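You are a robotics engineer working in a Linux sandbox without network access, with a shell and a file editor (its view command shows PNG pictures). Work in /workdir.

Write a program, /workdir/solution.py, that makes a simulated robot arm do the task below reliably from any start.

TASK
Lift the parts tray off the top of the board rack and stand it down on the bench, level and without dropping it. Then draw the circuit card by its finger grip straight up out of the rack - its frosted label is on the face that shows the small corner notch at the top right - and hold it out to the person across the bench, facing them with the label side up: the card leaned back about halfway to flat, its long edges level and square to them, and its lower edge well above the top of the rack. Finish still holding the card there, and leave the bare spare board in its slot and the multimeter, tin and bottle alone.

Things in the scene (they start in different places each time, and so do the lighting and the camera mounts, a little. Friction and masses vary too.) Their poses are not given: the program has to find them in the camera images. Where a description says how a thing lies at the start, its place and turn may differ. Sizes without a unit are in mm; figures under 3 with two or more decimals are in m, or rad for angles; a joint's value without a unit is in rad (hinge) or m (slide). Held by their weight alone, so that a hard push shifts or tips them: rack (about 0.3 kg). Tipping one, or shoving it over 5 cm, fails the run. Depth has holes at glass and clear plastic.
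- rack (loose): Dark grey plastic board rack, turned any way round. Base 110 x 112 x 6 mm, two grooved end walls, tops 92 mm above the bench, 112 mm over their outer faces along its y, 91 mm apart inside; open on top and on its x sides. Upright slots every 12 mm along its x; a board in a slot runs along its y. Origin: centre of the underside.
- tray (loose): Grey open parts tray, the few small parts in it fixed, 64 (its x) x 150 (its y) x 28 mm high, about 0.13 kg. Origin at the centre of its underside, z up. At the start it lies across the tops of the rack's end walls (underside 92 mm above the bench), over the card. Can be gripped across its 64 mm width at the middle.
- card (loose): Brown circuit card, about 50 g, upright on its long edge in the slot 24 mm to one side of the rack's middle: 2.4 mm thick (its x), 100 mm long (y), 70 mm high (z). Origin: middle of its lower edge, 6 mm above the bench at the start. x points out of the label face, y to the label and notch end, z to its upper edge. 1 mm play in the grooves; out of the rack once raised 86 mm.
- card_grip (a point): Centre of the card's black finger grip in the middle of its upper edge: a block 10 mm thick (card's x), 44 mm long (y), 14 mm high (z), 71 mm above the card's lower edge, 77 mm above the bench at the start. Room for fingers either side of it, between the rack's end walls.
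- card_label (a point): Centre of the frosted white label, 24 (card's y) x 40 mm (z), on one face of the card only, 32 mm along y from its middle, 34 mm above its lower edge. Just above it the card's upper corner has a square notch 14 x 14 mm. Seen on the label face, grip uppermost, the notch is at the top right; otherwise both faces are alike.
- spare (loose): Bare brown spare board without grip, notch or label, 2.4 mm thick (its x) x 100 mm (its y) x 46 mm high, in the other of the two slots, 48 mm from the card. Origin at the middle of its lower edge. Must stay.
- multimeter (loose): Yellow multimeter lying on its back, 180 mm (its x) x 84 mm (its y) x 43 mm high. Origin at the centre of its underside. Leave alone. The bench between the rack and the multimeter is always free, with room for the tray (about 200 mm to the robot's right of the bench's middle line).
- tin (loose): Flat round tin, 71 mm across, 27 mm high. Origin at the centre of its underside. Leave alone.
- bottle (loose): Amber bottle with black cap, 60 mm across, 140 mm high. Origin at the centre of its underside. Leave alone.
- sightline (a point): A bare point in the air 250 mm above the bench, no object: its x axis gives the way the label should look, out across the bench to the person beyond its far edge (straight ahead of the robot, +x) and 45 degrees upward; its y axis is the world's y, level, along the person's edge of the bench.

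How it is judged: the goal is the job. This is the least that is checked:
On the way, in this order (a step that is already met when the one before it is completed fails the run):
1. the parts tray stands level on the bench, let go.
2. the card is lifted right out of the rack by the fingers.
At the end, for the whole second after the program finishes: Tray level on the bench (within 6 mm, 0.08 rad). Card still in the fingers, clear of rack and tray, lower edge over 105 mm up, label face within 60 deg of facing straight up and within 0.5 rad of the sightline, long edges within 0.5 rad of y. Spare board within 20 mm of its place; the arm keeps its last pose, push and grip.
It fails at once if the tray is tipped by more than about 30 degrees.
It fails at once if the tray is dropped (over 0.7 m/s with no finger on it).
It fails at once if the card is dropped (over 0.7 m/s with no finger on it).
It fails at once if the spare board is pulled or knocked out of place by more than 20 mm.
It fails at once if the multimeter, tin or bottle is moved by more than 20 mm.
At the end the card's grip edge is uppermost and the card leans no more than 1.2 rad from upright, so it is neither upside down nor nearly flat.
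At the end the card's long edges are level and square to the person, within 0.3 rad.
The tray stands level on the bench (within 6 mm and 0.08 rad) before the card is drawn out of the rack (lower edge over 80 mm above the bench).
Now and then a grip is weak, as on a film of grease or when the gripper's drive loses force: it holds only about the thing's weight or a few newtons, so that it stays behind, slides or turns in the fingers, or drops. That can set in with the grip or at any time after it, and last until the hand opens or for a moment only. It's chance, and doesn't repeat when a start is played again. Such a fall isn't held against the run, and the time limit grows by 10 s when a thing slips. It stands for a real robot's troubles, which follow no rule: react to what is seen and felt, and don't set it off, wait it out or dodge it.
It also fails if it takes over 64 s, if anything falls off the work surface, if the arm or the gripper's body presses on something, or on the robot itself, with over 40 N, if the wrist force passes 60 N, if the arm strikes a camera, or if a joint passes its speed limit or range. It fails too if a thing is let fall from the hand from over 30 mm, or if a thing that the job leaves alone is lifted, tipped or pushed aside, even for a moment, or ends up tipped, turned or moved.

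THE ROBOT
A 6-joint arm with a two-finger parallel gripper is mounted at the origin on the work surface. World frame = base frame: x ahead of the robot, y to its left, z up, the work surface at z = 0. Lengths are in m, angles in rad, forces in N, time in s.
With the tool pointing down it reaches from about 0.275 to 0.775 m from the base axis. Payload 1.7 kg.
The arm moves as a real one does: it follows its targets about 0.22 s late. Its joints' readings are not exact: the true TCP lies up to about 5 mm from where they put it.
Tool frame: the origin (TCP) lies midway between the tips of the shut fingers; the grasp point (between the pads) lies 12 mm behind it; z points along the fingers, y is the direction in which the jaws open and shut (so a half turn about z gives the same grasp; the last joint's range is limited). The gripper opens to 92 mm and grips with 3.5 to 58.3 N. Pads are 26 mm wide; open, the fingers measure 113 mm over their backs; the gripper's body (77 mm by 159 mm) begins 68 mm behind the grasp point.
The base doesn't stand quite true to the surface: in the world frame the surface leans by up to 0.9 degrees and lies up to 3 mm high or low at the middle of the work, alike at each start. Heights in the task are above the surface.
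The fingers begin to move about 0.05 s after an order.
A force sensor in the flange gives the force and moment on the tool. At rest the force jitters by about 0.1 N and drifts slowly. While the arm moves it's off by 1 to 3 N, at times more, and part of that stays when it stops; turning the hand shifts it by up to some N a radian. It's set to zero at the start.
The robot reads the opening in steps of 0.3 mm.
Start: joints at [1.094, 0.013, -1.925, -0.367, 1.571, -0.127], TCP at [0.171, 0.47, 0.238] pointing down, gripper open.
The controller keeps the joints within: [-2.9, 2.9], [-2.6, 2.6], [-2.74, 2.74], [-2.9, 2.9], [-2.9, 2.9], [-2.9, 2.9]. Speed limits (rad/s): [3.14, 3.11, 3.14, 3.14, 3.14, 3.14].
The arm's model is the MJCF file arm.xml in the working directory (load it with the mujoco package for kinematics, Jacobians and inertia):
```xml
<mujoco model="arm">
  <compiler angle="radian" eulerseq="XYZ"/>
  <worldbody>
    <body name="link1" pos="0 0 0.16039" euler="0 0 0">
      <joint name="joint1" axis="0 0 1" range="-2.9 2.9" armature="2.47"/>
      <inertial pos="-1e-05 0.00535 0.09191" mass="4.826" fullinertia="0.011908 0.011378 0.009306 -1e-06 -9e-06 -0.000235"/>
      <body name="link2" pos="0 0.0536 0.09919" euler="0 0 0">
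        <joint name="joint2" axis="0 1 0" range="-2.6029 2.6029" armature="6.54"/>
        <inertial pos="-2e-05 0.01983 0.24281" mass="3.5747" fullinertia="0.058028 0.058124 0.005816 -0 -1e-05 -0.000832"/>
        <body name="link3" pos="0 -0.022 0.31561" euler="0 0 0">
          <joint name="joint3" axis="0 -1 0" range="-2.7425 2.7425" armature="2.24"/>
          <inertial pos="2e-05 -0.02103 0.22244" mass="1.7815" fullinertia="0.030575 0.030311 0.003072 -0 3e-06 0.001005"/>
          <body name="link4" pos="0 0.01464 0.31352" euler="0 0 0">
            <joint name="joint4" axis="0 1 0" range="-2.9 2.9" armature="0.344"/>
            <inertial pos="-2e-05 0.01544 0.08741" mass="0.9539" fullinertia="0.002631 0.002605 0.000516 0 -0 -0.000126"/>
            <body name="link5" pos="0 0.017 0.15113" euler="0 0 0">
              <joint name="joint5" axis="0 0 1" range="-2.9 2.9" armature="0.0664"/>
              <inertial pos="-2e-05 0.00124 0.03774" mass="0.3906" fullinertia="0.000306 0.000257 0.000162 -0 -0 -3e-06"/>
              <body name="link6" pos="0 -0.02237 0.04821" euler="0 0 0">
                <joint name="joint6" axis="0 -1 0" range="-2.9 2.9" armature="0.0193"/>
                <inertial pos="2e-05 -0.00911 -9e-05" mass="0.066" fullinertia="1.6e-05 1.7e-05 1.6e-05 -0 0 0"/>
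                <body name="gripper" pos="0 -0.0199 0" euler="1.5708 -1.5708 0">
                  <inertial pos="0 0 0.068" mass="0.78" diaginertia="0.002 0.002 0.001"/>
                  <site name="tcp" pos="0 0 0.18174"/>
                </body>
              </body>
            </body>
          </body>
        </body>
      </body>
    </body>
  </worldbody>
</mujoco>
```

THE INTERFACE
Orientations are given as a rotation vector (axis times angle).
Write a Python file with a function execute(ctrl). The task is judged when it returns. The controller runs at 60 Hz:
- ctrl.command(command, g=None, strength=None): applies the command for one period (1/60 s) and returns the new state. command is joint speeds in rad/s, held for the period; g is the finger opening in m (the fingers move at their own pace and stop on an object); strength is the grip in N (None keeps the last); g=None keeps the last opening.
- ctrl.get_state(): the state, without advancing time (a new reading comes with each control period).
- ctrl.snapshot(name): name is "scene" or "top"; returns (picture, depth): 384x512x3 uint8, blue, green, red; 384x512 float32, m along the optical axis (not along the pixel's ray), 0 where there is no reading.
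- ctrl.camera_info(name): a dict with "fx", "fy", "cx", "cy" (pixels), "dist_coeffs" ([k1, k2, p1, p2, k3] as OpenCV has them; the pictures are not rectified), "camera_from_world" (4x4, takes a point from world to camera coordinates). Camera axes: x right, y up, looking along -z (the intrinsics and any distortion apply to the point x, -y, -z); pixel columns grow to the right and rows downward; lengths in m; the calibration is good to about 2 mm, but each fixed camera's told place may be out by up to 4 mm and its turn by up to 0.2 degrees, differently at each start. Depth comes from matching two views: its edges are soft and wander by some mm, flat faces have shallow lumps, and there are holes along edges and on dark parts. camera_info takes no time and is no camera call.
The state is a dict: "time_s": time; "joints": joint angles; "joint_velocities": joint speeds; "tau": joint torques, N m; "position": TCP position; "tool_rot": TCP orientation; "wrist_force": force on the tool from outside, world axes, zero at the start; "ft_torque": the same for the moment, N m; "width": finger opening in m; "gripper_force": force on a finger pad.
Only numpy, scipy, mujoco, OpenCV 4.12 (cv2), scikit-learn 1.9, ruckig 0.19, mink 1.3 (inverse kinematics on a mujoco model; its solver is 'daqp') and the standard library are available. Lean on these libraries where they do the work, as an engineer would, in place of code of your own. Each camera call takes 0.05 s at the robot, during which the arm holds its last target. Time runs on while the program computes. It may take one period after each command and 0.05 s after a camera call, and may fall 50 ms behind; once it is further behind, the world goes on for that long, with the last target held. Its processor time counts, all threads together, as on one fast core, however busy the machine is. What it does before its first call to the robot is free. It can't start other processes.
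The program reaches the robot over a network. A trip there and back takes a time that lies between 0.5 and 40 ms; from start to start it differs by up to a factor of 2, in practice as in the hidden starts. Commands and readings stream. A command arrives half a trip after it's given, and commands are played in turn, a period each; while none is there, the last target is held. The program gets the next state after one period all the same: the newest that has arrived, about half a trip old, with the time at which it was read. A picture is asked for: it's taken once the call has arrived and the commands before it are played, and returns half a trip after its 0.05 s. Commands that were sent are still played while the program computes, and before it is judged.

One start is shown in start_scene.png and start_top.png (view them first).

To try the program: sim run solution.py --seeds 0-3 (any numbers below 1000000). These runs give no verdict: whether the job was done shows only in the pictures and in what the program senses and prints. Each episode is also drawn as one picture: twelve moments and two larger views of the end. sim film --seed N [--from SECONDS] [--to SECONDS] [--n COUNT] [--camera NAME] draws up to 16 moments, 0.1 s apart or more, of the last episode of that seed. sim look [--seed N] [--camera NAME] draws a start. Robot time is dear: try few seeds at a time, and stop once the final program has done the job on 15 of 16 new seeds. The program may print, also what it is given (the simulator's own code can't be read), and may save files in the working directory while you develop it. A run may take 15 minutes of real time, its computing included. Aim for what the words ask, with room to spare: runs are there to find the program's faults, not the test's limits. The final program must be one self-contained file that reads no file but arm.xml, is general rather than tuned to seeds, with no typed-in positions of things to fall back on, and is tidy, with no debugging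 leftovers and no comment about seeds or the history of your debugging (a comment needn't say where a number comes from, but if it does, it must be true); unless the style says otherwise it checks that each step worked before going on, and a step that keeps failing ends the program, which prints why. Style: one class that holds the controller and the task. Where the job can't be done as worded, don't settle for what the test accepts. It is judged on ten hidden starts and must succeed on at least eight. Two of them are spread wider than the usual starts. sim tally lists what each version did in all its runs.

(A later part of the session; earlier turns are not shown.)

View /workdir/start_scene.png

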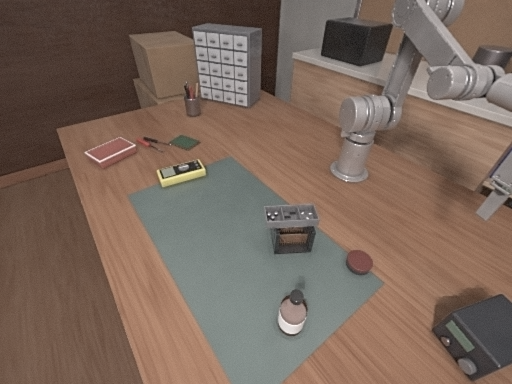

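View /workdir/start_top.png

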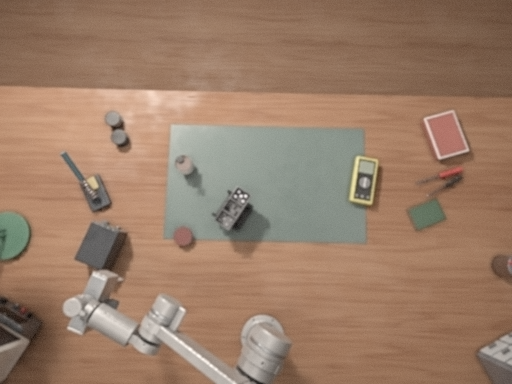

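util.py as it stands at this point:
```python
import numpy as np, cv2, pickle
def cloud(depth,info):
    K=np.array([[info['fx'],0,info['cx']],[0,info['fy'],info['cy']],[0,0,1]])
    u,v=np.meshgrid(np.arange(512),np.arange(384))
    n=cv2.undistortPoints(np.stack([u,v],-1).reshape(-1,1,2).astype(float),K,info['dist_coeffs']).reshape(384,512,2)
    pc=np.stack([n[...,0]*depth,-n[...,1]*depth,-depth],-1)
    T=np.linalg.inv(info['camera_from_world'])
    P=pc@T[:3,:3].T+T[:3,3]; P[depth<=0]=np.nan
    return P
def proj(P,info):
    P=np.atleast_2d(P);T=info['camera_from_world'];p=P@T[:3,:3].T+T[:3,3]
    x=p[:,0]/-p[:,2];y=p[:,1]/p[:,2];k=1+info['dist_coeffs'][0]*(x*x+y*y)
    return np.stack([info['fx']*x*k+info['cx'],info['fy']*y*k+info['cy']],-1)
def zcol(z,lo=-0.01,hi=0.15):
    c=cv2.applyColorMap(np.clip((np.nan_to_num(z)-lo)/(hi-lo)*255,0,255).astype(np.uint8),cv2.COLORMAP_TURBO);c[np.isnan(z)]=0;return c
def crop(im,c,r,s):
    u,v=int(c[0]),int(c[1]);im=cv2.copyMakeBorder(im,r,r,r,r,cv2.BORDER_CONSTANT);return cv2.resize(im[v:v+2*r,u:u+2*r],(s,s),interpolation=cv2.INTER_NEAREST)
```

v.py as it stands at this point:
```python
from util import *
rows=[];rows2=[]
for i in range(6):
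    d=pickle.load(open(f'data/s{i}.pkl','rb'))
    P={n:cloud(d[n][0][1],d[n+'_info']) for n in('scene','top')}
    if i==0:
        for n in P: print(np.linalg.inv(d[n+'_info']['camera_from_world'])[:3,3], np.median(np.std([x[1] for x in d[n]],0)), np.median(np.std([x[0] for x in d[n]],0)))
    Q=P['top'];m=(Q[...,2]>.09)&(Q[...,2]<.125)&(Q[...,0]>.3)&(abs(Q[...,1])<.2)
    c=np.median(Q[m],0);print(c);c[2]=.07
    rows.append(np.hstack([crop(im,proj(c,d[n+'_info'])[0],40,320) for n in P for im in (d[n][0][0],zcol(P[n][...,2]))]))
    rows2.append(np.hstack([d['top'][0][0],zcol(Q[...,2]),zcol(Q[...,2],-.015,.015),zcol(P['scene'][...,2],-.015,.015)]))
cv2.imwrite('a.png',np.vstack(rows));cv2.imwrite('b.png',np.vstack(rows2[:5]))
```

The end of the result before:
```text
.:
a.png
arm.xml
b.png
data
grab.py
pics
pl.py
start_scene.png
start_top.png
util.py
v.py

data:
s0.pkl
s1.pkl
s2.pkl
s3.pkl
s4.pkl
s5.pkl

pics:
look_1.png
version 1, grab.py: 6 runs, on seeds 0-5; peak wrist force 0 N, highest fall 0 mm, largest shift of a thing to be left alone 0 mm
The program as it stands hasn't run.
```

```bash
cd /workdir; cat > solution.py <<'E'
"""Set the parts tray down on the bench, draw the circuit card and present it."""
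from types import SimpleNamespace

import cv2
import mink
import mujoco
import numpy as np
import ruckig
from scipy.optimize import minimize
from scipy.spatial.transform import Rotation

DT = 1 / 60
CAMERA_WEIGHT = {"scene": 0.6, "top": 0.4}
UP = np.array([0.0, 0.0, 1.0])

AREA_MIN, AREA_MAX, CELL = np.array([0.24, -0.50]), np.array([0.84, 0.44]), 0.004
WORK_MIDDLE = np.array([0.55, 0.0])

def boxes(*rows):
    return np.array(rows, np.float32).reshape(-1, 3, 2) / 1000

TRAY = boxes((-32, 32, -75, 75, 0, 10), (-32, -29, -75, 75, 0, 28), (29, 32, -75, 75, 0, 28),
             (-32, 32, -75, -72, 0, 28), (-32, 32, 72, 75, 0, 28))
RACK = boxes((-55, 55, -56, 56, 0, 6), (-55, 55, -56, -45.5, 0, 92), (-55, 55, 45.5, 56, 0, 92))
BOARDS = boxes((22.8, 25.2, -50, 50, 6, 76), (19, 29, -22, 22, 70, 84), (-25.2, -22.8, -50, 50, 6, 52))
RACK_TOP = 0.092
PAD_SETBACK = 0.012

class StepFailed(Exception):
    pass

def turn(yaw):
    c, s = np.cos(yaw), np.sin(yaw)
    return np.array([[c, -s, 0], [s, c, 0], [0, 0, 1]])

def wrap(angle, period=2 * np.pi):
    return (angle + period / 2) % period - period / 2

def cast(eye, rays, shape, origin, axes):
    start = ((eye - origin) @ axes).astype(np.float32)
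    inverse = (1 / (axes.T @ rays.T + 1e-12)).astype(np.float32)
    low = (shape[:, :, 0] - start)[:, :, None] * inverse
    high = (shape[:, :, 1] - start)[:, :, None] * inverse
    enter, leave = np.minimum(low, high).max(1), np.maximum(low, high).min(1)
    return np.where(enter <= leave, enter, np.inf).min(0)

def hand_axes(yaw, lean=0.0):
    down = np.array([[0.0, 1, 0], [1, 0, 0], [0, 0, -1]])
    return Rotation.from_rotvec([0, -lean, 0]).as_matrix() @ turn(yaw) @ down

class CardPresenter:
    def __init__(self, ctrl):
        self.ctrl = ctrl
        model = mujoco.MjModel.from_xml_path("arm.xml")
        self.kinematics = mink.Configuration(model)
        self.tcp_task = mink.FrameTask("tcp", "site", 1.0, 0.3)
        self.cameras = {name: self.load_camera(name) for name in CAMERA_WEIGHT}
        self.state = ctrl.get_state()
        self.joints = np.array(self.state["joints"])
        self.opening, self.strength = 0.092, 20.0

    def load_camera(self, name):
        info = self.ctrl.camera_info(name)
        matrix = np.array([[info["fx"], 0, info["cx"]], [0, info["fy"], info["cy"]], [0, 0, 1]])
        pixels = np.stack(np.meshgrid(np.arange(512.0), np.arange(384.0)), -1).reshape(-1, 1, 2)
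        x, y = cv2.undistortPoints(pixels, matrix, np.array(info["dist_coeffs"]))[:, 0].T
        pose = np.linalg.inv(info["camera_from_world"])
        rays = np.column_stack([x, -y, -np.ones_like(x)]) @ pose[:3, :3].T
        return SimpleNamespace(eye=pose[:3, 3], rays=rays)

    def look(self, name, shots=2):
        pictures, depths = zip(*(self.ctrl.snapshot(name) for _ in range(shots)))
        camera = self.cameras[name]
        depths = np.reshape(depths, (shots, -1))
        readings = (depths > 0).sum(0)
        depth = np.where(readings > 0, depths.sum(0) / np.maximum(readings, 1), np.nan)
        return SimpleNamespace(name=name, eye=camera.eye, rays=camera.rays, depth=depth,
                               points=camera.eye + camera.rays * depth[:, None],
                               colour=np.mean(pictures, 0, np.float32).reshape(-1, 3))

    def look_all(self, shots=2):
        return [self.look(name, shots) for name in self.cameras]

    def find_bench(self):
        def frame(plane):
            return (np.append(WORK_MIDDLE, plane[2]),
                    Rotation.from_rotvec([plane[1], -plane[0], 0]).as_matrix())
        middle = np.append(WORK_MIDDLE, 0)
        mean_plane = np.zeros(3)
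        for view in self.look_all(1):
            p = view.points[::3]
            p = p[(np.abs(p - middle) < (0.25, 0.4, 0.03)).all(1)]
            design = np.column_stack([p[:, :2] - WORK_MIDDLE, np.ones(len(p))])
            near = np.ones(len(p), bool)
            for tolerance in (0.015, 0.008, 0.006, 0.006):
                plane = np.linalg.lstsq(design[near], p[near, 2], rcond=None)[0]
                near = np.abs(p[:, 2] - design @ plane) < tolerance
            centre, axes = frame(plane)
            self.cameras[view.name] = SimpleNamespace(eye=(view.eye - centre) @ axes + middle, rays=view.rays @ axes)
            mean_plane += CAMERA_WEIGHT[view.name] * plane
        mean_plane[2] = np.clip(mean_plane[2], -0.003, 0.003)
        centre, self.bench_axes = frame(mean_plane)
        self.bench_origin = centre - self.bench_axes @ middle

    @staticmethod
    def height_map(views):
        p = np.vstack([view.points for view in views])
        p = p[((p[:, :2] > AREA_MIN) & (p[:, :2] < AREA_MAX)).all(1) & (p[:, 2] < 0.16)]
        cells = np.round((p[:, :2] - AREA_MIN) / CELL).astype(int)
        heights = np.zeros(np.round((AREA_MAX - AREA_MIN) / CELL).astype(int) + 1)
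        np.maximum.at(heights, tuple(cells.T), p[:, 2])
        return cv2.medianBlur(heights.astype(np.float32), 3)

    @staticmethod
    def footprint(half_x, half_y, yaw, radius=0.14):
        n = round(radius / CELL)
        grid = np.stack(np.mgrid[-n:n + 1, -n:n + 1], -1) * CELL
        return (np.abs(grid @ turn(yaw)[:2, :2]) <= (half_x, half_y)).all(-1).astype(np.float32)

    def match_rectangle(self, mask, half_x, half_y):
        best_score, best_pose = -np.inf, None
        for yaw in np.arange(0, np.pi, np.pi / 18):
            inner = self.footprint(half_x, half_y, yaw)
            rim = self.footprint(half_x + 0.012, half_y + 0.012, yaw) - inner
            score = cv2.filter2D(mask.astype(np.float32), -1, (inner - rim) / inner.sum(), borderType=cv2.BORDER_CONSTANT)
            cell = np.unravel_index(score.argmax(), score.shape)
            if score[cell] > best_score:
                best_score, best_pose = score[cell], np.append(AREA_MIN + CELL * np.array(cell), yaw)
        return best_pose, best_score

    @staticmethod
    def fit_shape(views, shape, guess, height=0.0, others=()):
        mean_pose, mean_misfit = np.zeros(3), 0.0
        for view in views:
            sight = np.append(guess[:2], height + shape[:, 2].max() / 2) - view.eye
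            along = view.rays @ sight
            near = sight @ sight - along ** 2 / np.einsum("ij,ij->i", view.rays, view.rays) < 0.1 ** 2
            near &= np.isfinite(view.depth)
            rays, depth = view.rays[near], view.depth[near]
            rest = -view.eye[2] / rays[:, 2]
            for other, pose, z in others:
                rest = np.minimum(rest, cast(view.eye, rays, other, np.append(pose[:2], z), turn(pose[2])))

            def misfit(pose):
                hit = cast(view.eye, rays, shape, np.append(pose[:2], height), turn(pose[2]))
                return np.minimum(np.abs(np.minimum(hit, rest) - depth), 0.06).mean()

            simplex = guess + np.vstack([np.zeros(3), np.diag([0.008, 0.008, 0.1])])
            fit = minimize(misfit, guess, method="Nelder-Mead",
                           options=dict(initial_simplex=simplex, xatol=5e-4, maxfev=90))
            print("   ", view.name, np.round(fit.x, 4), round(fit.fun * 1000, 2), fit.nfev)
            mean_pose += CAMERA_WEIGHT[view.name] * fit.x
            mean_misfit += CAMERA_WEIGHT[view.name] * fit.fun
        return mean_pose, mean_misfit

    def survey(self):
        views = self.look_all()
        self.heights = self.height_map(views)
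        tray, score = self.match_rectangle((self.heights > 0.09) & (self.heights < 0.13), 0.032, 0.075)
        print("tray", tray, score)
        tray, _ = self.fit_shape(views, TRAY, tray, RACK_TOP)
        self.rack, _ = self.fit_shape(views, RACK, tray, 0, [(TRAY, tray, RACK_TOP)])
        self.tray, _ = self.fit_shape(views, TRAY, tray, RACK_TOP, [(RACK, self.rack, 0)])

    def find_card(self):
        views = self.look_all(3)
        fits = [self.fit_shape(views, np.vstack([RACK, BOARDS]), self.rack + (0, 0, half)) for half in (0, np.pi)]
        self.rack = min(fits, key=lambda fit: fit[1])[0]

    # motion
    def solve(self, pose, seed):
        axes = self.bench_axes @ hand_axes(*pose[3:])
        tcp = self.bench_origin + self.bench_axes @ pose[:3] + PAD_SETBACK * axes[:, 2]
        self.tcp_task.set_target(mink.SE3.from_rotation_and_translation(mink.SO3.from_matrix(axes), tcp))
        self.kinematics.update(seed)
        for _ in range(30):
            step = mink.solve_ik(self.kinematics, [self.tcp_task], 1.0, "daqp", damping=1e-8)
            self.kinematics.integrate_inplace(step, 1.0)
            if np.linalg.norm(self.tcp_task.compute_error(self.kinematics)) < 2e-5:
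                return self.kinematics.q
        raise StepFailed("a pose is out of the arm's reach")

    def measured_pose(self):
        axes = self.bench_axes.T @ Rotation.from_rotvec(self.state["tool_rot"]).as_matrix()
        point = (self.state["position"] - self.bench_origin) @ self.bench_axes - PAD_SETBACK * axes[:, 2]
        return point, axes

    def tick(self, joints=None):
        speed = np.zeros(6) if joints is None else np.clip((joints - self.joints) / DT, -2.6, 2.6)
        self.joints = self.joints + speed * DT
        self.state = self.ctrl.command(speed, self.opening, self.strength)

    def wait(self, seconds):
        forces = []
        for _ in range(round(seconds / DT)):
            self.tick()
            forces.append(self.state["wrist_force"])
        return np.mean(forces, 0)

    def settle(self):
        for _ in range(60):
            self.tick()
            if np.abs(self.state["joints"] - self.joints).max() < 0.001:
                return

    def move(self, goal, speed=0.35, stop=None, settle=True):
        start, goal = self.pose, np.array(goal, float)
        span = max(np.linalg.norm(goal[:3] - start[:3]), 1e-6)
        sweep = max(abs(goal[3] - start[3]), 2 * abs(goal[4] - start[4]), 1e-6)
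        limits, path = ruckig.InputParameter(1), ruckig.Trajectory(1)
        limits.target_position = [1.0]
        limits.max_velocity = [min(speed / span, 1.8 / sweep, 20)]
        limits.max_acceleration = [min(0.9 / span, 5 / sweep, 200)]
        limits.max_jerk = [8 * limits.max_acceleration[0]]
        ruckig.Ruckig(1).calculate(limits, path)
        for t in np.arange(DT, path.duration + DT, DT):
            self.pose = start + (goal - start) * path.at_time(min(t, path.duration))[0][0]
            self.tick(self.solve(self.pose, self.joints))
            if stop and stop():
                return True
        if settle:
            self.settle()
        return False

    def at_height(self, z):
        return np.r_[self.pose[:2], z, self.pose[3:]]

    @staticmethod
    def easy_yaw(xy, yaw, period=np.pi):
        middle = np.arctan2(xy[1], xy[0]) - np.pi / 2
        return middle + wrap(yaw - middle, period)

    def mark(self, s):
        print(round(self.state["time_s"], 2), s, np.round(self.measured_pose()[0], 4), np.round(self.state["wrist_force"], 2), self.state["width"], round(self.state["gripper_force"], 1), np.round(self.joints, 2))

    def run(self):
        self.find_bench()
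        point, axes = self.measured_pose()
        self.pose = np.r_[point, np.arctan2(axes[1, 1], axes[0, 1]), 0]
        self.survey()
        yaw = self.easy_yaw(self.tray, self.tray[2])
        self.move([*self.tray[:2], 0.22, yaw, 0], 0.5, settle=False)
        self.move(self.at_height(0.15)); self.mark("above")
        self.look_all(1)
        self.move(self.at_height(RACK_TOP + 0.014), 0.06); self.mark("down")
        for w in np.arange(0.092, 0.055, -0.04 * DT):
            self.opening = w; self.tick()
        self.opening = 0; self.wait(.3); self.mark("gripped")
        self.move(self.at_height(0.14), 0.1); self.wait(.2); self.mark("lifted")
        self.look_all(1)
        spot = (0.5, -0.2)
        self.move([*spot, 0.14, self.easy_yaw(spot, np.pi / 2), 0], settle=False)
        self.move(self.at_height(0.024), 0.2)
        f = self.wait(.15); self.mark("low")
        self.move(self.at_height(0.0), 0.01, stop=lambda: self.state["wrist_force"][2] - f[2] > 2.5); self.mark("touch")
        self.move(self.at_height(self.measured_pose()[0][2]))
        self.opening = 0.092; self.wait(.5); self.mark("let go")
        self.move(self.at_height(0.2))
        self.find_card()
        grip = np.append(self.rack[:2], 0.077) + turn(self.rack[2]) @ (0.024, 0, 0)
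        yaw = self.easy_yaw(grip, self.rack[2])
        self.opening = 0.036
        self.move([*grip[:2], 0.14, yaw, 0], settle=False)
        self.move(self.at_height(0.11)); self.mark("above")
        self.move(self.at_height(0.077), 0.05); self.wait(.2); self.mark("down")
        self.look_all(1)
        f = self.wait(.2); jaw = turn(yaw)[:, 0]
        for w in np.arange(0.036, 0.005, -0.02 * DT):
            self.opening = w; self.tick()
            push = (self.state["wrist_force"] - f) @ jaw
            if abs(push) > 0.9:
                self.mark("side %.2f" % push)
                self.opening = self.state["width"]
                self.move(self.pose + np.r_[np.sign(push) * jaw * max(self.opening - 0.01, 0) / 2, 0, 0])
                break
        for w in np.arange(self.opening, 0.005, -0.02 * DT):
            self.opening = w; self.tick()
        self.opening = 0; self.wait(.4); self.mark("gripped")
        self.move(self.at_height(0.19), 0.06); self.wait(.2); self.mark("drawn")
        self.move(self.at_height(0.24))
        eye = self.cameras["scene"].eye - self.pose[:3]
        face = np.arctan2(eye[1], eye[0])
        for a in (face, face - np.pi):
            self.move([*self.pose[:3], a, 0]); self.mark("show")
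            self.look_all(2)
        self.move([0.62, 0, 0.28, -np.pi, np.pi / 4]); self.mark("present")
        self.look_all(2)

def execute(ctrl):
    CardPresenter(ctrl).run()
E
cat > rec_tail.py <<'E'

_execute = execute
def execute(ctrl):
    import pickle, hashlib
    log = dict(states=[], shots=[], info={n: ctrl.camera_info(n) for n in ("scene", "top")})
    class Rec:
        camera_info = staticmethod(ctrl.camera_info); get_state = staticmethod(ctrl.get_state)
        def command(self, c, g=None, strength=None):
            s = ctrl.command(c, g, strength); log["states"].append((c, g, strength, s)); return s
        def snapshot(self, n):
            r = ctrl.snapshot(n); log["shots"].append((n, len(log["states"]), ctrl.get_state(), r)); return r
    try:
        _execute(Rec())
    finally:
        tag = hashlib.md5(log["info"]["top"]["camera_from_world"].tobytes()).hexdigest()[:6]
        print("LOG", tag); pickle.dump(log, open(f"data/log_{tag}.pkl", "wb"))
E
cat > go.sh <<'E'
#!/bin/bash
# usage: go.sh seeds [source]
cat ${2:-solution.py} rec_tail.py > dev.py
sim run dev.py --seeds $1 | tee out.txt
awk '/^seed/{s=$2; sub(":","",s)} /LOG/{print "mv data/log_"$2".pkl data/run"s".pkl"}' out.txt | sh
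E
chmod +x go.sh
cat > off.py <<'E'
import pickle,time,numpy as np, solution as S
class Fake:
    def __init__(s,d): s.d=d;s.k={'scene':0,'top':0}
    def camera_info(s,n): return s.d[n+'_info']
    def get_state(s): return s.d['state']
    def snapshot(s,n): s.k[n]+=1; return s.d[n][s.k[n]%4]
for i in range(6):
    t=time.process_time();c=S.CardPresenter(Fake(pickle.load(open(f'data/s{i}.pkl','rb'))));c.find_bench();t1=time.process_time();c.survey();print(i,t1-t,time.process_time()-t1)
t=time.process_time();q=c.joints
p,a=c.measured_pose();pose=np.r_[p,np.arctan2(a[1,1],a[0,1]),0];print(pose)
for k in range(100): q=c.solve(pose+[k*.003,0,0,0,0],q)
print((time.process_time()-t)/100,q)
E
OMP_NUM_THREADS=1 python3 off.py
```

```text
tray [0.6   0.048 0.   ] 0.8155803
    scene [0.5989 0.0499 0.0051] 12.81 69
    top [ 0.6057  0.0505 -0.005 ] 9.98 68
    scene [ 0.5931  0.053  -0.0526] 5.45 72
    top [ 0.6043  0.0539 -0.0566] 9.85 68
    scene [0.5989 0.0488 0.0128] 5.55 69
    top [ 0.6094  0.0507 -0.0052] 8.66 65
0 0.12003138499999999 0.14434769200000008
tray [0.596 0.2   0.   ] 0.8410175
    scene [ 0.5956  0.2018 -0.0499] 10.59 66
    top [ 0.5936  0.2086 -0.0632] 9.17 62
    scene [0.5992 0.1994 0.0094] 6.09 81
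    top [5.984e-01 2.064e-01 2.000e-04] 8.14 90
    scene [ 0.5954  0.2018 -0.0478] 6.13 70
    top [ 0.5941  0.2083 -0.0304] 8.11 65
1 0.08212862700000001 0.14602763499999993
tray [0.588      0.088      0.52359878] 0.765391
    scene [0.5858 0.0902 0.6248] 13.57 83
    top [0.5945 0.0871 0.6328] 9.67 77
    scene [0.5872 0.0901 0.5183] 9.44 90
    top [0.5985 0.0897 0.5659] 8.92 65
    scene [0.5855 0.09   0.6246] 8.82 58
    top [0.5952 0.0865 0.6377] 8.61 84
2 0.0644578189999998 0.12203217800000021
tray [0.548      0.1        0.34906585] 0.8564274
    scene [0.5475 0.1018 0.3401] 11.33 79
    top [0.5469 0.0954 0.3456] 9.13 71
    scene [0.546  0.0979 0.3599] 6.61 65
    top [0.5496 0.0931 0.3893] 9.06 66
    scene [0.5471 0.1016 0.3386] 6.32 59
    top [0.547  0.0952 0.3482] 8.3 72
3 0.06695792300000014 0.13437329599999992
tray [0.596      0.028      0.87266463] 0.8186356
    scene [0.5949 0.0298 0.8253] 14.02 60
    top [0.5944 0.0253 0.8342] 10.04 69
    scene [0.5902 0.0381 0.7168] 9.98 87
    top [0.5918 0.0326 0.7625] 9.13 70
    scene [0.5945 0.0294 0.8249] 9.38 65
    top [0.5938 0.0249 0.808 ] 8.32 68
4 0.06534230200000013 0.12292110899999997
tray [0.552      0.068      1.57079633] 0.90821254
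    scene [0.5526 0.0697 1.5273] 12.57 65
    top [0.5513 0.0691 1.5215] 10.2 69
    scene [0.5461 0.0748 1.5475] 6.15 87
    top [0.5442 0.075  1.539 ] 8.29 56
    scene [0.5526 0.0694 1.5271] 5.95 68
    top [0.5513 0.07   1.5222] 7.79 55
5 0.06929516600000007 0.12247558799999991
[ 0.1727472   0.46738255  0.253173   -0.34974109  0.        ]
0.00019592379999999965 [ 0.6945583   0.51536742 -1.28167433 -0.22547427  1.56042679 -0.52649662]
```

```bash
cd /workdir; sim tally; ./go.sh 0-1
```

```text
version 1, grab.py: 6 runs, on seeds 0-5; peak wrist force 0 N, highest fall 0 mm, largest shift of a thing to be left alone 0 mm
The program as it stands hasn't run.
seed 0: ran (34.85 s, 0.32 s of it while the program computed)
  peaks (forces smoothed over 0.04 s; joint_speed as a share of its limit): {'wrist_N': 7.52, 'joint_speed': 0.56}
  printed:
    tray [0.604 0.052 0.   ] 0.8330684
        scene [0.599  0.0503 0.0153] 12.93 77
        top [0.6078 0.0508 0.0174] 10.02 81
        scene [ 0.5929  0.053  -0.0476] 5.84 71
        top [ 0.6064  0.0541 -0.0711] 10.01 62
        scene [0.5989 0.0492 0.0125] 5.75 78
        top [ 0.6094  0.0505 -0.0049] 8.88 60
    3.72 above [0.6035 0.0497 0.151 ] [-3.38  0.49 -0.11] 0.09204 0.0 [-0.02  0.47 -1.7  -0.6   1.56 -1.6 ]
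    5.27 down [0.6036 0.0498 0.1069] [-2.91 -0.15  0.22] 0.09204 0.0 [-0.02  0.56 -1.74 -0.73  1.56 -1.6 ]
    6.5 gripped [0.6034 0.0498 0.1065] [-2.96  0.47  0.3 ] 0.06396 20.0 [-0.02  0.56 -1.74 -0.73  1.56 -1.6 ]
    7.73 lifted [0.6034 0.0496 0.1403] [-2.51  0.47 -1.87] 0.06396 20.0 [-0.02  0.49 -1.71 -0.63  1.56 -1.6 ]
    11.03 low [ 0.5001 -0.2     0.0243] [ 6.49 -6.67 -0.95] 0.06396 20.0 [-0.5   0.63 -2.02 -1.08  1.57 -0.5 ]
    12.25 touch [ 0.5005 -0.2002  0.015 ] [ 5.17 -5.14  3.34] 0.06396 20.0 [-0.5   0.67 -2.02 -1.12  1.57 -0.5 ]
    14.03 let go [ 0.5004 -0.2001  0.0154] [ 6.24 -6.43  0.26] 0.09204 0.0 [-0.5   0.66 -2.02 -1.11  1.57 -0.5 ]
        scene [ 0.594   0.0527 -0.0428] 4.1 69
        top [ 0.6029  0.0548 -0.06  ] 7.22 58
        scene [0.5935 0.053  3.0934] 6.21 52
        top [0.6023 0.0549 3.0819] 8.81 72
    18.57 above [0.622  0.0524 0.1109] [-2.64  0.16  0.48] 0.03588 0.0 [-0.01  0.59 -1.66 -0.68  1.56 -1.54]
    20.08 down [0.6219 0.0526 0.0776] [-2.66  0.64  0.43] 0.03588 0.0 [-0.01  0.66 -1.67 -0.77  1.56 -1.54]
    22.38 gripped [0.6218 0.0526 0.0775] [-2.55  0.43  0.81] 0.009984 20.0 [-0.01  0.66 -1.67 -0.77  1.56 -1.54]
    25.07 drawn [0.6218 0.0522 0.1904] [-2.49  0.66 -0.78] 0.009984 20.0 [-0.01  0.46 -1.57 -0.46  1.56 -1.53]
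    27.87 show [0.6217 0.0524 0.2405] [-9.85 -5.84 -0.83] 0.009984 20.0 [-0.01  0.39 -1.49 -0.32  1.56 -2.71]
    30.89 show [0.6218 0.0524 0.2406] [  6.22 -10.14  -0.33] 0.009984 20.0 [-0.01  0.39 -1.49 -0.32  1.56  0.43]
    33.19 present [6.202e-01 2.000e-04 2.809e-01] [  0.38 -15.62   1.3 ] 0.009984 20.0 [-0.13  0.45 -2.06 -1.72  1.66  1.47]
    LOG 58e75b
seed 1: ran (35.0 s, 0.28 s of it while the program computed)
  peaks (forces smoothed over 0.04 s; joint_speed as a share of its limit): {'wrist_N': 40.03, 'joint_speed': 0.56}
  printed:
    tray [0.596 0.196 0.   ] 0.83942765
        scene [ 0.5959  0.2021 -0.0496] 10.65 58
        top [ 0.5942  0.208  -0.027 ] 9.38 77
        scene [0.5989 0.199  0.0126] 6.11 84
        top [0.5983 0.2062 0.0022] 8.29 89
        scene [ 0.5957  0.2014 -0.0467] 6.07 58
        top [ 0.5942  0.2074 -0.0282] 8.25 57
    3.54 above [0.5955 0.2039 0.151 ] [ 1.11  1.64 -0.12] 0.09204 0.0 [ 0.23  0.54 -1.61 -0.58  1.56 -1.3 ]
    5.09 down [0.5955 0.2039 0.1069] [1.1  1.38 0.77] 0.09204 0.0 [ 0.23  0.62 -1.64 -0.7   1.56 -1.3 ]
    6.33 gripped [0.5954 0.2039 0.1066] [1.4  1.47 0.98] 0.06396 20.0 [ 0.23  0.62 -1.64 -0.7   1.56 -1.3 ]
    7.54 lifted [0.5954 0.2036 0.1403] [ 0.84  1.11 -1.56] 0.06396 20.0 [ 0.23  0.56 -1.62 -0.61  1.56 -1.3 ]
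    11.15 low [ 0.5005 -0.2002  0.0246] [-5.94  0.17 -1.45] 0.06396 20.0 [-0.5   0.64 -2.02 -1.1   1.57 -0.5 ]
    12.07 touch [ 0.4996 -0.1997  0.0172] [-9.89  2.11  6.07] 0.06396 25.3 [-0.5   0.67 -2.02 -1.13  1.57 -0.5 ]
    13.85 let go [ 0.5007 -0.2     0.0173] [-7.45  6.48  7.23] 0.091728 3.7 [-0.5   0.66 -2.02 -1.12  1.57 -0.5 ]
        scene [0.5988 0.1989 0.0153] 3.16 62
        top [0.5979 0.2061 0.0012] 6.76 90
        scene [0.5987 0.1989 3.1574] 6.01 64
        top [0.5996 0.206  3.1355] 8.61 82
    18.57 above [0.6229 0.2021 0.1109] [1.39 1.59 0.26] 0.03588 0.0 [ 0.22  0.68 -1.53 -0.64  1.56 -1.36]
    20.07 down [0.6228 0.2023 0.0777] [1.05 1.2  0.24] 0.03588 0.0 [ 0.22  0.75 -1.54 -0.72  1.56 -1.36]
    21.81 side 1.31 [0.6226 0.2023 0.0774] [ 2.47  1.01 -0.07] 0.009984 6.7 [ 0.22  0.75 -1.54 -0.72  1.56 -1.36]
    22.76 gripped [0.6226 0.2023 0.0775] [1.53 1.12 0.31] 0.009984 20.0 [ 0.22  0.75 -1.54 -0.72  1.56 -1.36]
    25.43 drawn [0.6227 0.2019 0.1903] [ 1.36  1.93 -0.62] 0.009984 20.0 [ 0.22  0.55 -1.45 -0.43  1.56 -1.36]
    28.04 show [0.6226 0.202  0.2404] [ 2.24  6.56 -0.79] 0.009984 20.0 [ 0.22  0.49 -1.36 -0.29  1.56 -2.24]
    31.07 show [0.6227 0.2021 0.2406] [-8.14  2.98 -0.98] 0.009984 20.0 [ 0.22  0.49 -1.36 -0.29  1.56  0.9 ]
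    33.39 present [6.202e-01 2.000e-04 2.809e-01] [-9.41  7.56 -4.95] 0.009984 20.0 [-0.13  0.46 -2.06 -1.74  1.66  1.47]
    LOG 505f2c
seed 0 drawn, picture: /workdir/pics/film_8_0.png
seed 1 drawn, picture: /workdir/pics/film_8_1.png
2 run
```

View /workdir/pics/film_8_1.png

```bash
cd /workdir; cat > v2.py <<'E'
from util import *
import sys
rows=[]
for i in sys.argv[1:]:
    d=pickle.load(open(f'data/run{i}.pkl','rb'));seen=set();a=[];b=[]
    for n,k,s,(im,dp) in d['shots']:
        if n!='scene' or k in seen or k==0: continue
        seen.add(k);c=proj(s['position']-[0,0,.02],d['info'][n])[0];z=s['position'][2]
        a.append(crop(im,c,45,270));b.append(crop(zcol(cloud(dp,d['info'][n])[...,2],z-.12,z+.08),c,45,270))
    rows+=[np.hstack(a),np.hstack(b)]
cv2.imwrite('a.png',np.vstack(rows))
E
python3 v2.py 0 1
cat > tr.py <<'E'
import pickle,sys,numpy as np
d=pickle.load(open(f'data/run{sys.argv[1]}.pkl','rb'))
for c,g,f,s in d['states'][::int(sys.argv[4])]:
    if float(sys.argv[2])<s['time_s']<float(sys.argv[3]): print('%.2f'%s['time_s'],np.round(s['position']*1000,1),np.round(s['wrist_force'],2),np.round(s['ft_torque'],3),'g %.1f w %.1f f %.1f'%(g*1000,s['width']*1000,s['gripper_force']))
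E
python3 tr.py 1 10.5 14.5 6; python3 -c "import matplotlib"; sim film --seed 1 --from 10.5 --to 15 --n 12
```

View /workdir/a.png

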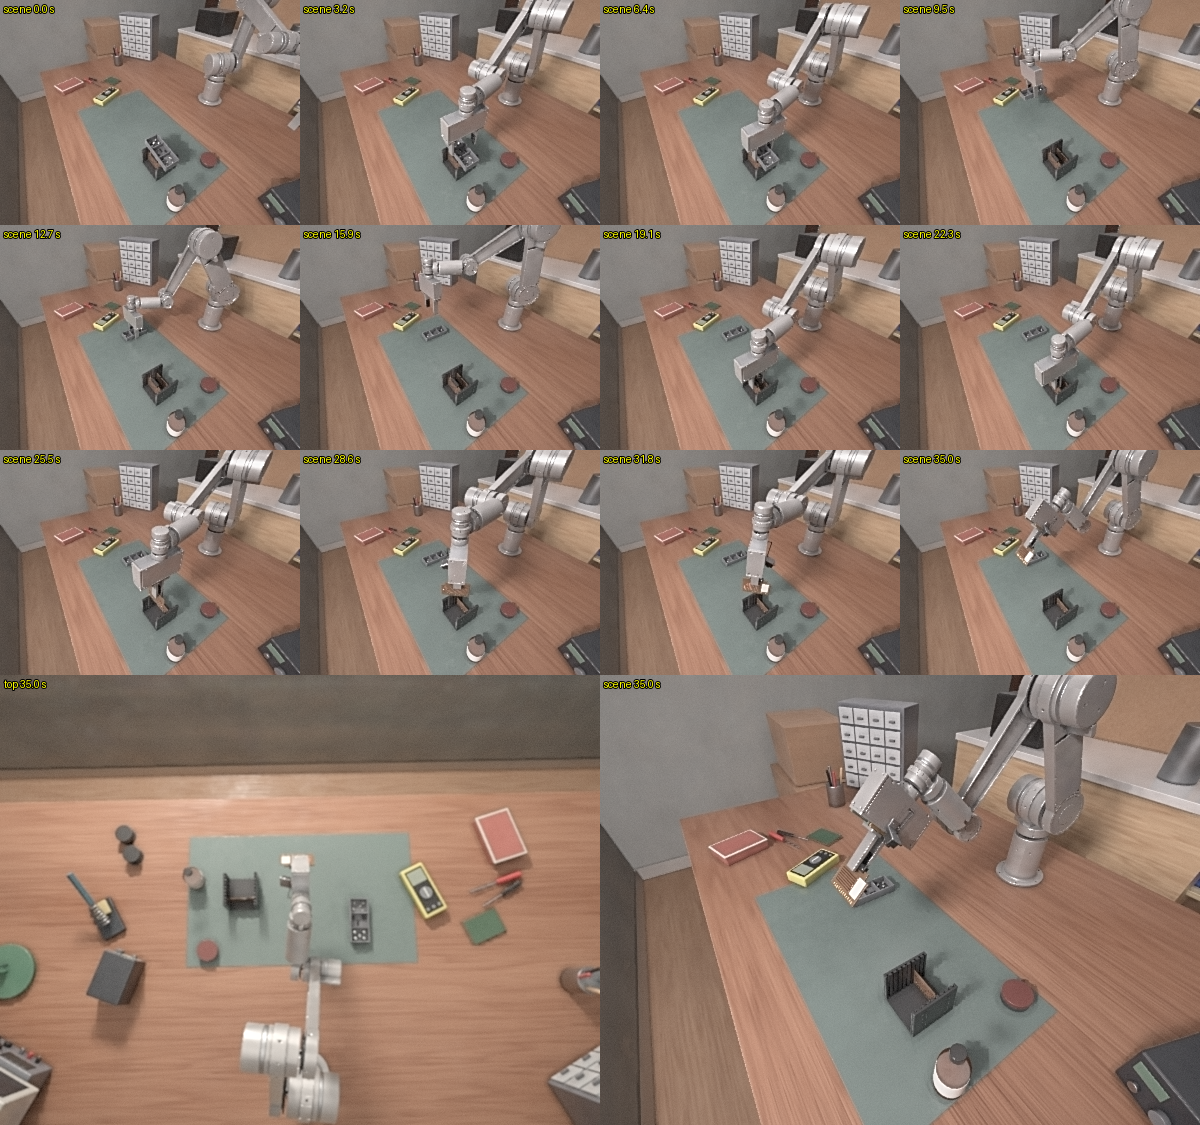

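```text
10.60 [ 500.7 -200.1   13.8] [-5.74  0.08 -1.05] [-0.007  0.026 -0.014] g 0.0 w 64.0 f 20.0
10.70 [ 500.8 -200.2   13.5] [-6.14  0.11 -0.76] [-0.006  0.01  -0.029] g 0.0 w 64.0 f 20.0
10.80 [ 500.7 -200.2   13. ] [-6.36  0.13 -1.03] [ 0.006  0.014 -0.033] g 0.0 w 64.0 f 20.0
10.90 [ 500.6 -200.2   12.6] [-5.79  0.11 -0.75] [-0.028  0.004 -0.026] g 0.0 w 64.0 f 20.0
11.00 [ 500.5 -200.2   12.4] [-5.97 -0.27 -1.15] [-0.012  0.023 -0.037] g 0.0 w 64.0 f 20.0
11.10 [ 500.5 -200.2   12.3] [-5.89  0.06 -0.85] [-0.026  0.01  -0.028] g 0.0 w 64.0 f 20.0
11.20 [ 500.4 -200.2   12.2] [-5.69  0.08 -1.08] [-0.01   0.032 -0.026] g 0.0 w 64.0 f 20.0
11.30 [ 500.4 -200.2   12.1] [-6.04  0.18 -1.28] [-0.015  0.    -0.018] g 0.0 w 64.0 f 20.0
11.40 [ 500.5 -200.2   11.8] [-5.73  0.05 -0.93] [-0.02   0.021 -0.023] g 0.0 w 64.0 f 20.0
11.50 [ 500.3 -200.1   10.9] [-5.95 -0.12 -1.13] [-0.008  0.004 -0.029] g 0.0 w 64.0 f 20.0
11.60 [ 500.1 -200.     9.9] [-6.22  0.19 -0.99] [-0.     0.012 -0.024] g 0.0 w 64.0 f 20.0
11.70 [ 500.  -199.9    8.7] [-6.35 -0.42 -1.31] [-0.02   0.016 -0.034] g 0.0 w 64.0 f 20.0
11.80 [ 499.8 -199.8    7.7] [-6.23 -0.19 -1.24] [-0.012  0.008 -0.022] g 0.0 w 64.0 f 20.0
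11.90 [ 499.7 -199.8    6.6] [-6.26  0.05 -0.76] [-0.011  0.006 -0.044] g 0.0 w 64.0 f 20.0
12.00 [ 499.6 -199.7    5.5] [-5.66 -0.91 -1.42] [-0.009  0.011 -0.033] g 0.0 w 64.0 f 20.0
12.10 [ 499.6 -199.7    4.7] [-25.08  11.51  21.7 ] [ 1.425  3.869 -0.753] g 0.0 w 64.0 f 37.3
12.20 [ 500.  -199.9    4.7] [-15.09   5.63  11.66] [ 0.607  1.905 -0.397] g 0.0 w 64.0 f 29.2
12.30 [ 500.  -200.     4.6] [-30.2   15.26  28.91] [ 1.831  4.839 -0.938] g 0.0 w 64.0 f 42.4
12.40 [ 500.  -199.9    4.6] [-30.12  14.6   28.88] [ 1.826  4.843 -0.939] g 0.0 w 64.0 f 42.4
12.50 [ 500.  -200.     4.6] [-29.99  15.04  28.59] [ 1.827  4.844 -0.929] g 0.0 w 64.0 f 42.4
12.60 [ 500.  -200.     4.6] [-30.17  14.66  29.01] [ 1.821  4.843 -0.934] g 0.0 w 64.0 f 42.4
12.70 [ 500.  -200.     4.6] [-30.15  14.85  29.03] [ 1.831  4.848 -0.929] g 0.0 w 64.0 f 42.4
12.80 [ 500.  -200.     4.6] [-29.91  14.93  29.01] [ 1.848  4.845 -0.914] g 0.0 w 64.0 f 42.4
12.90 [ 500.  -200.     4.6] [-30.01  15.04  28.95] [ 1.825  4.85  -0.939] g 0.0 w 64.0 f 42.4
13.00 [ 500.  -200.     4.6] [-30.07  14.64  28.85] [ 1.843  4.839 -0.945] g 0.0 w 64.0 f 42.4
13.10 [ 500.  -200.     4.6] [-30.01  14.58  28.88] [ 1.833  4.851 -0.941] g 0.0 w 64.0 f 42.4
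13.20 [ 500.  -200.     4.6] [-30.28  14.52  28.94] [ 1.835  4.855 -0.922] g 0.0 w 64.0 f 42.4
13.30 [ 500.  -199.9    4.6] [-30.39  15.03  29.1 ] [ 1.834  4.836 -0.925] g 0.0 w 64.0 f 42.4
13.40 [ 500.  -200.     4.6] [-30.19  14.81  29.02] [ 1.829  4.849 -0.948] g 92.0 w 64.0 f 42.4
13.50 [ 500.9 -199.7    5. ] [-6.29  0.88  0.82] [ 0.071 -0.001 -0.048] g 92.0 w 78.3 f 0.2
13.60 [ 500.8 -200.1    5. ] [-6.05  0.1   0.36] [ 0.002  0.03  -0.032] g 92.0 w 90.2 f 0.0
13.70 [ 500.6 -200.     4.9] [-6.21  3.5   4.26] [ 0.452  0.062 -0.03 ] g 92.0 w 91.7 f 2.2
13.80 [ 500.7 -199.9    4.9] [-6.97  6.49  7.53] [ 0.83   0.266 -0.092] g 92.0 w 91.7 f 3.7
13.90 [ 500.7 -199.9    4.9] [-7.4   6.72  7.44] [ 0.87   0.344 -0.104] g 92.0 w 91.7 f 3.7
14.00 [ 500.6 -199.9    4.8] [-6.97  6.51  7.83] [ 0.852  0.28  -0.102] g 92.0 w 91.7 f 3.9
14.10 [ 500.2 -199.9    4.9] [-6.18  0.49  0.31] [-0.017  0.002 -0.03 ] g 92.0 w 92.0 f 0.1
14.20 [ 499.7 -199.7    8.7] [-5.64  0.   -0.12] [-0.021  0.042 -0.023] g 92.0 w 92.0 f 0.0
14.30 [ 500. -200.   21.] [-6.02 -0.22 -0.88] [-0.005  0.034 -0.032] g 92.0 w 92.0 f 0.0
14.40 [ 499.9 -199.9   40.6] [-5.98  0.34  0.1 ] [-0.015  0.028 -0.03 ] g 92.0 w 92.0 f 0.0
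picture: /workdir/pics/part_0_1.png
Traceback (most recent call last):
  File "<string>", line 1, in <module>
    import matplotlib
ModuleNotFoundError: No module named 'matplotlib'
```

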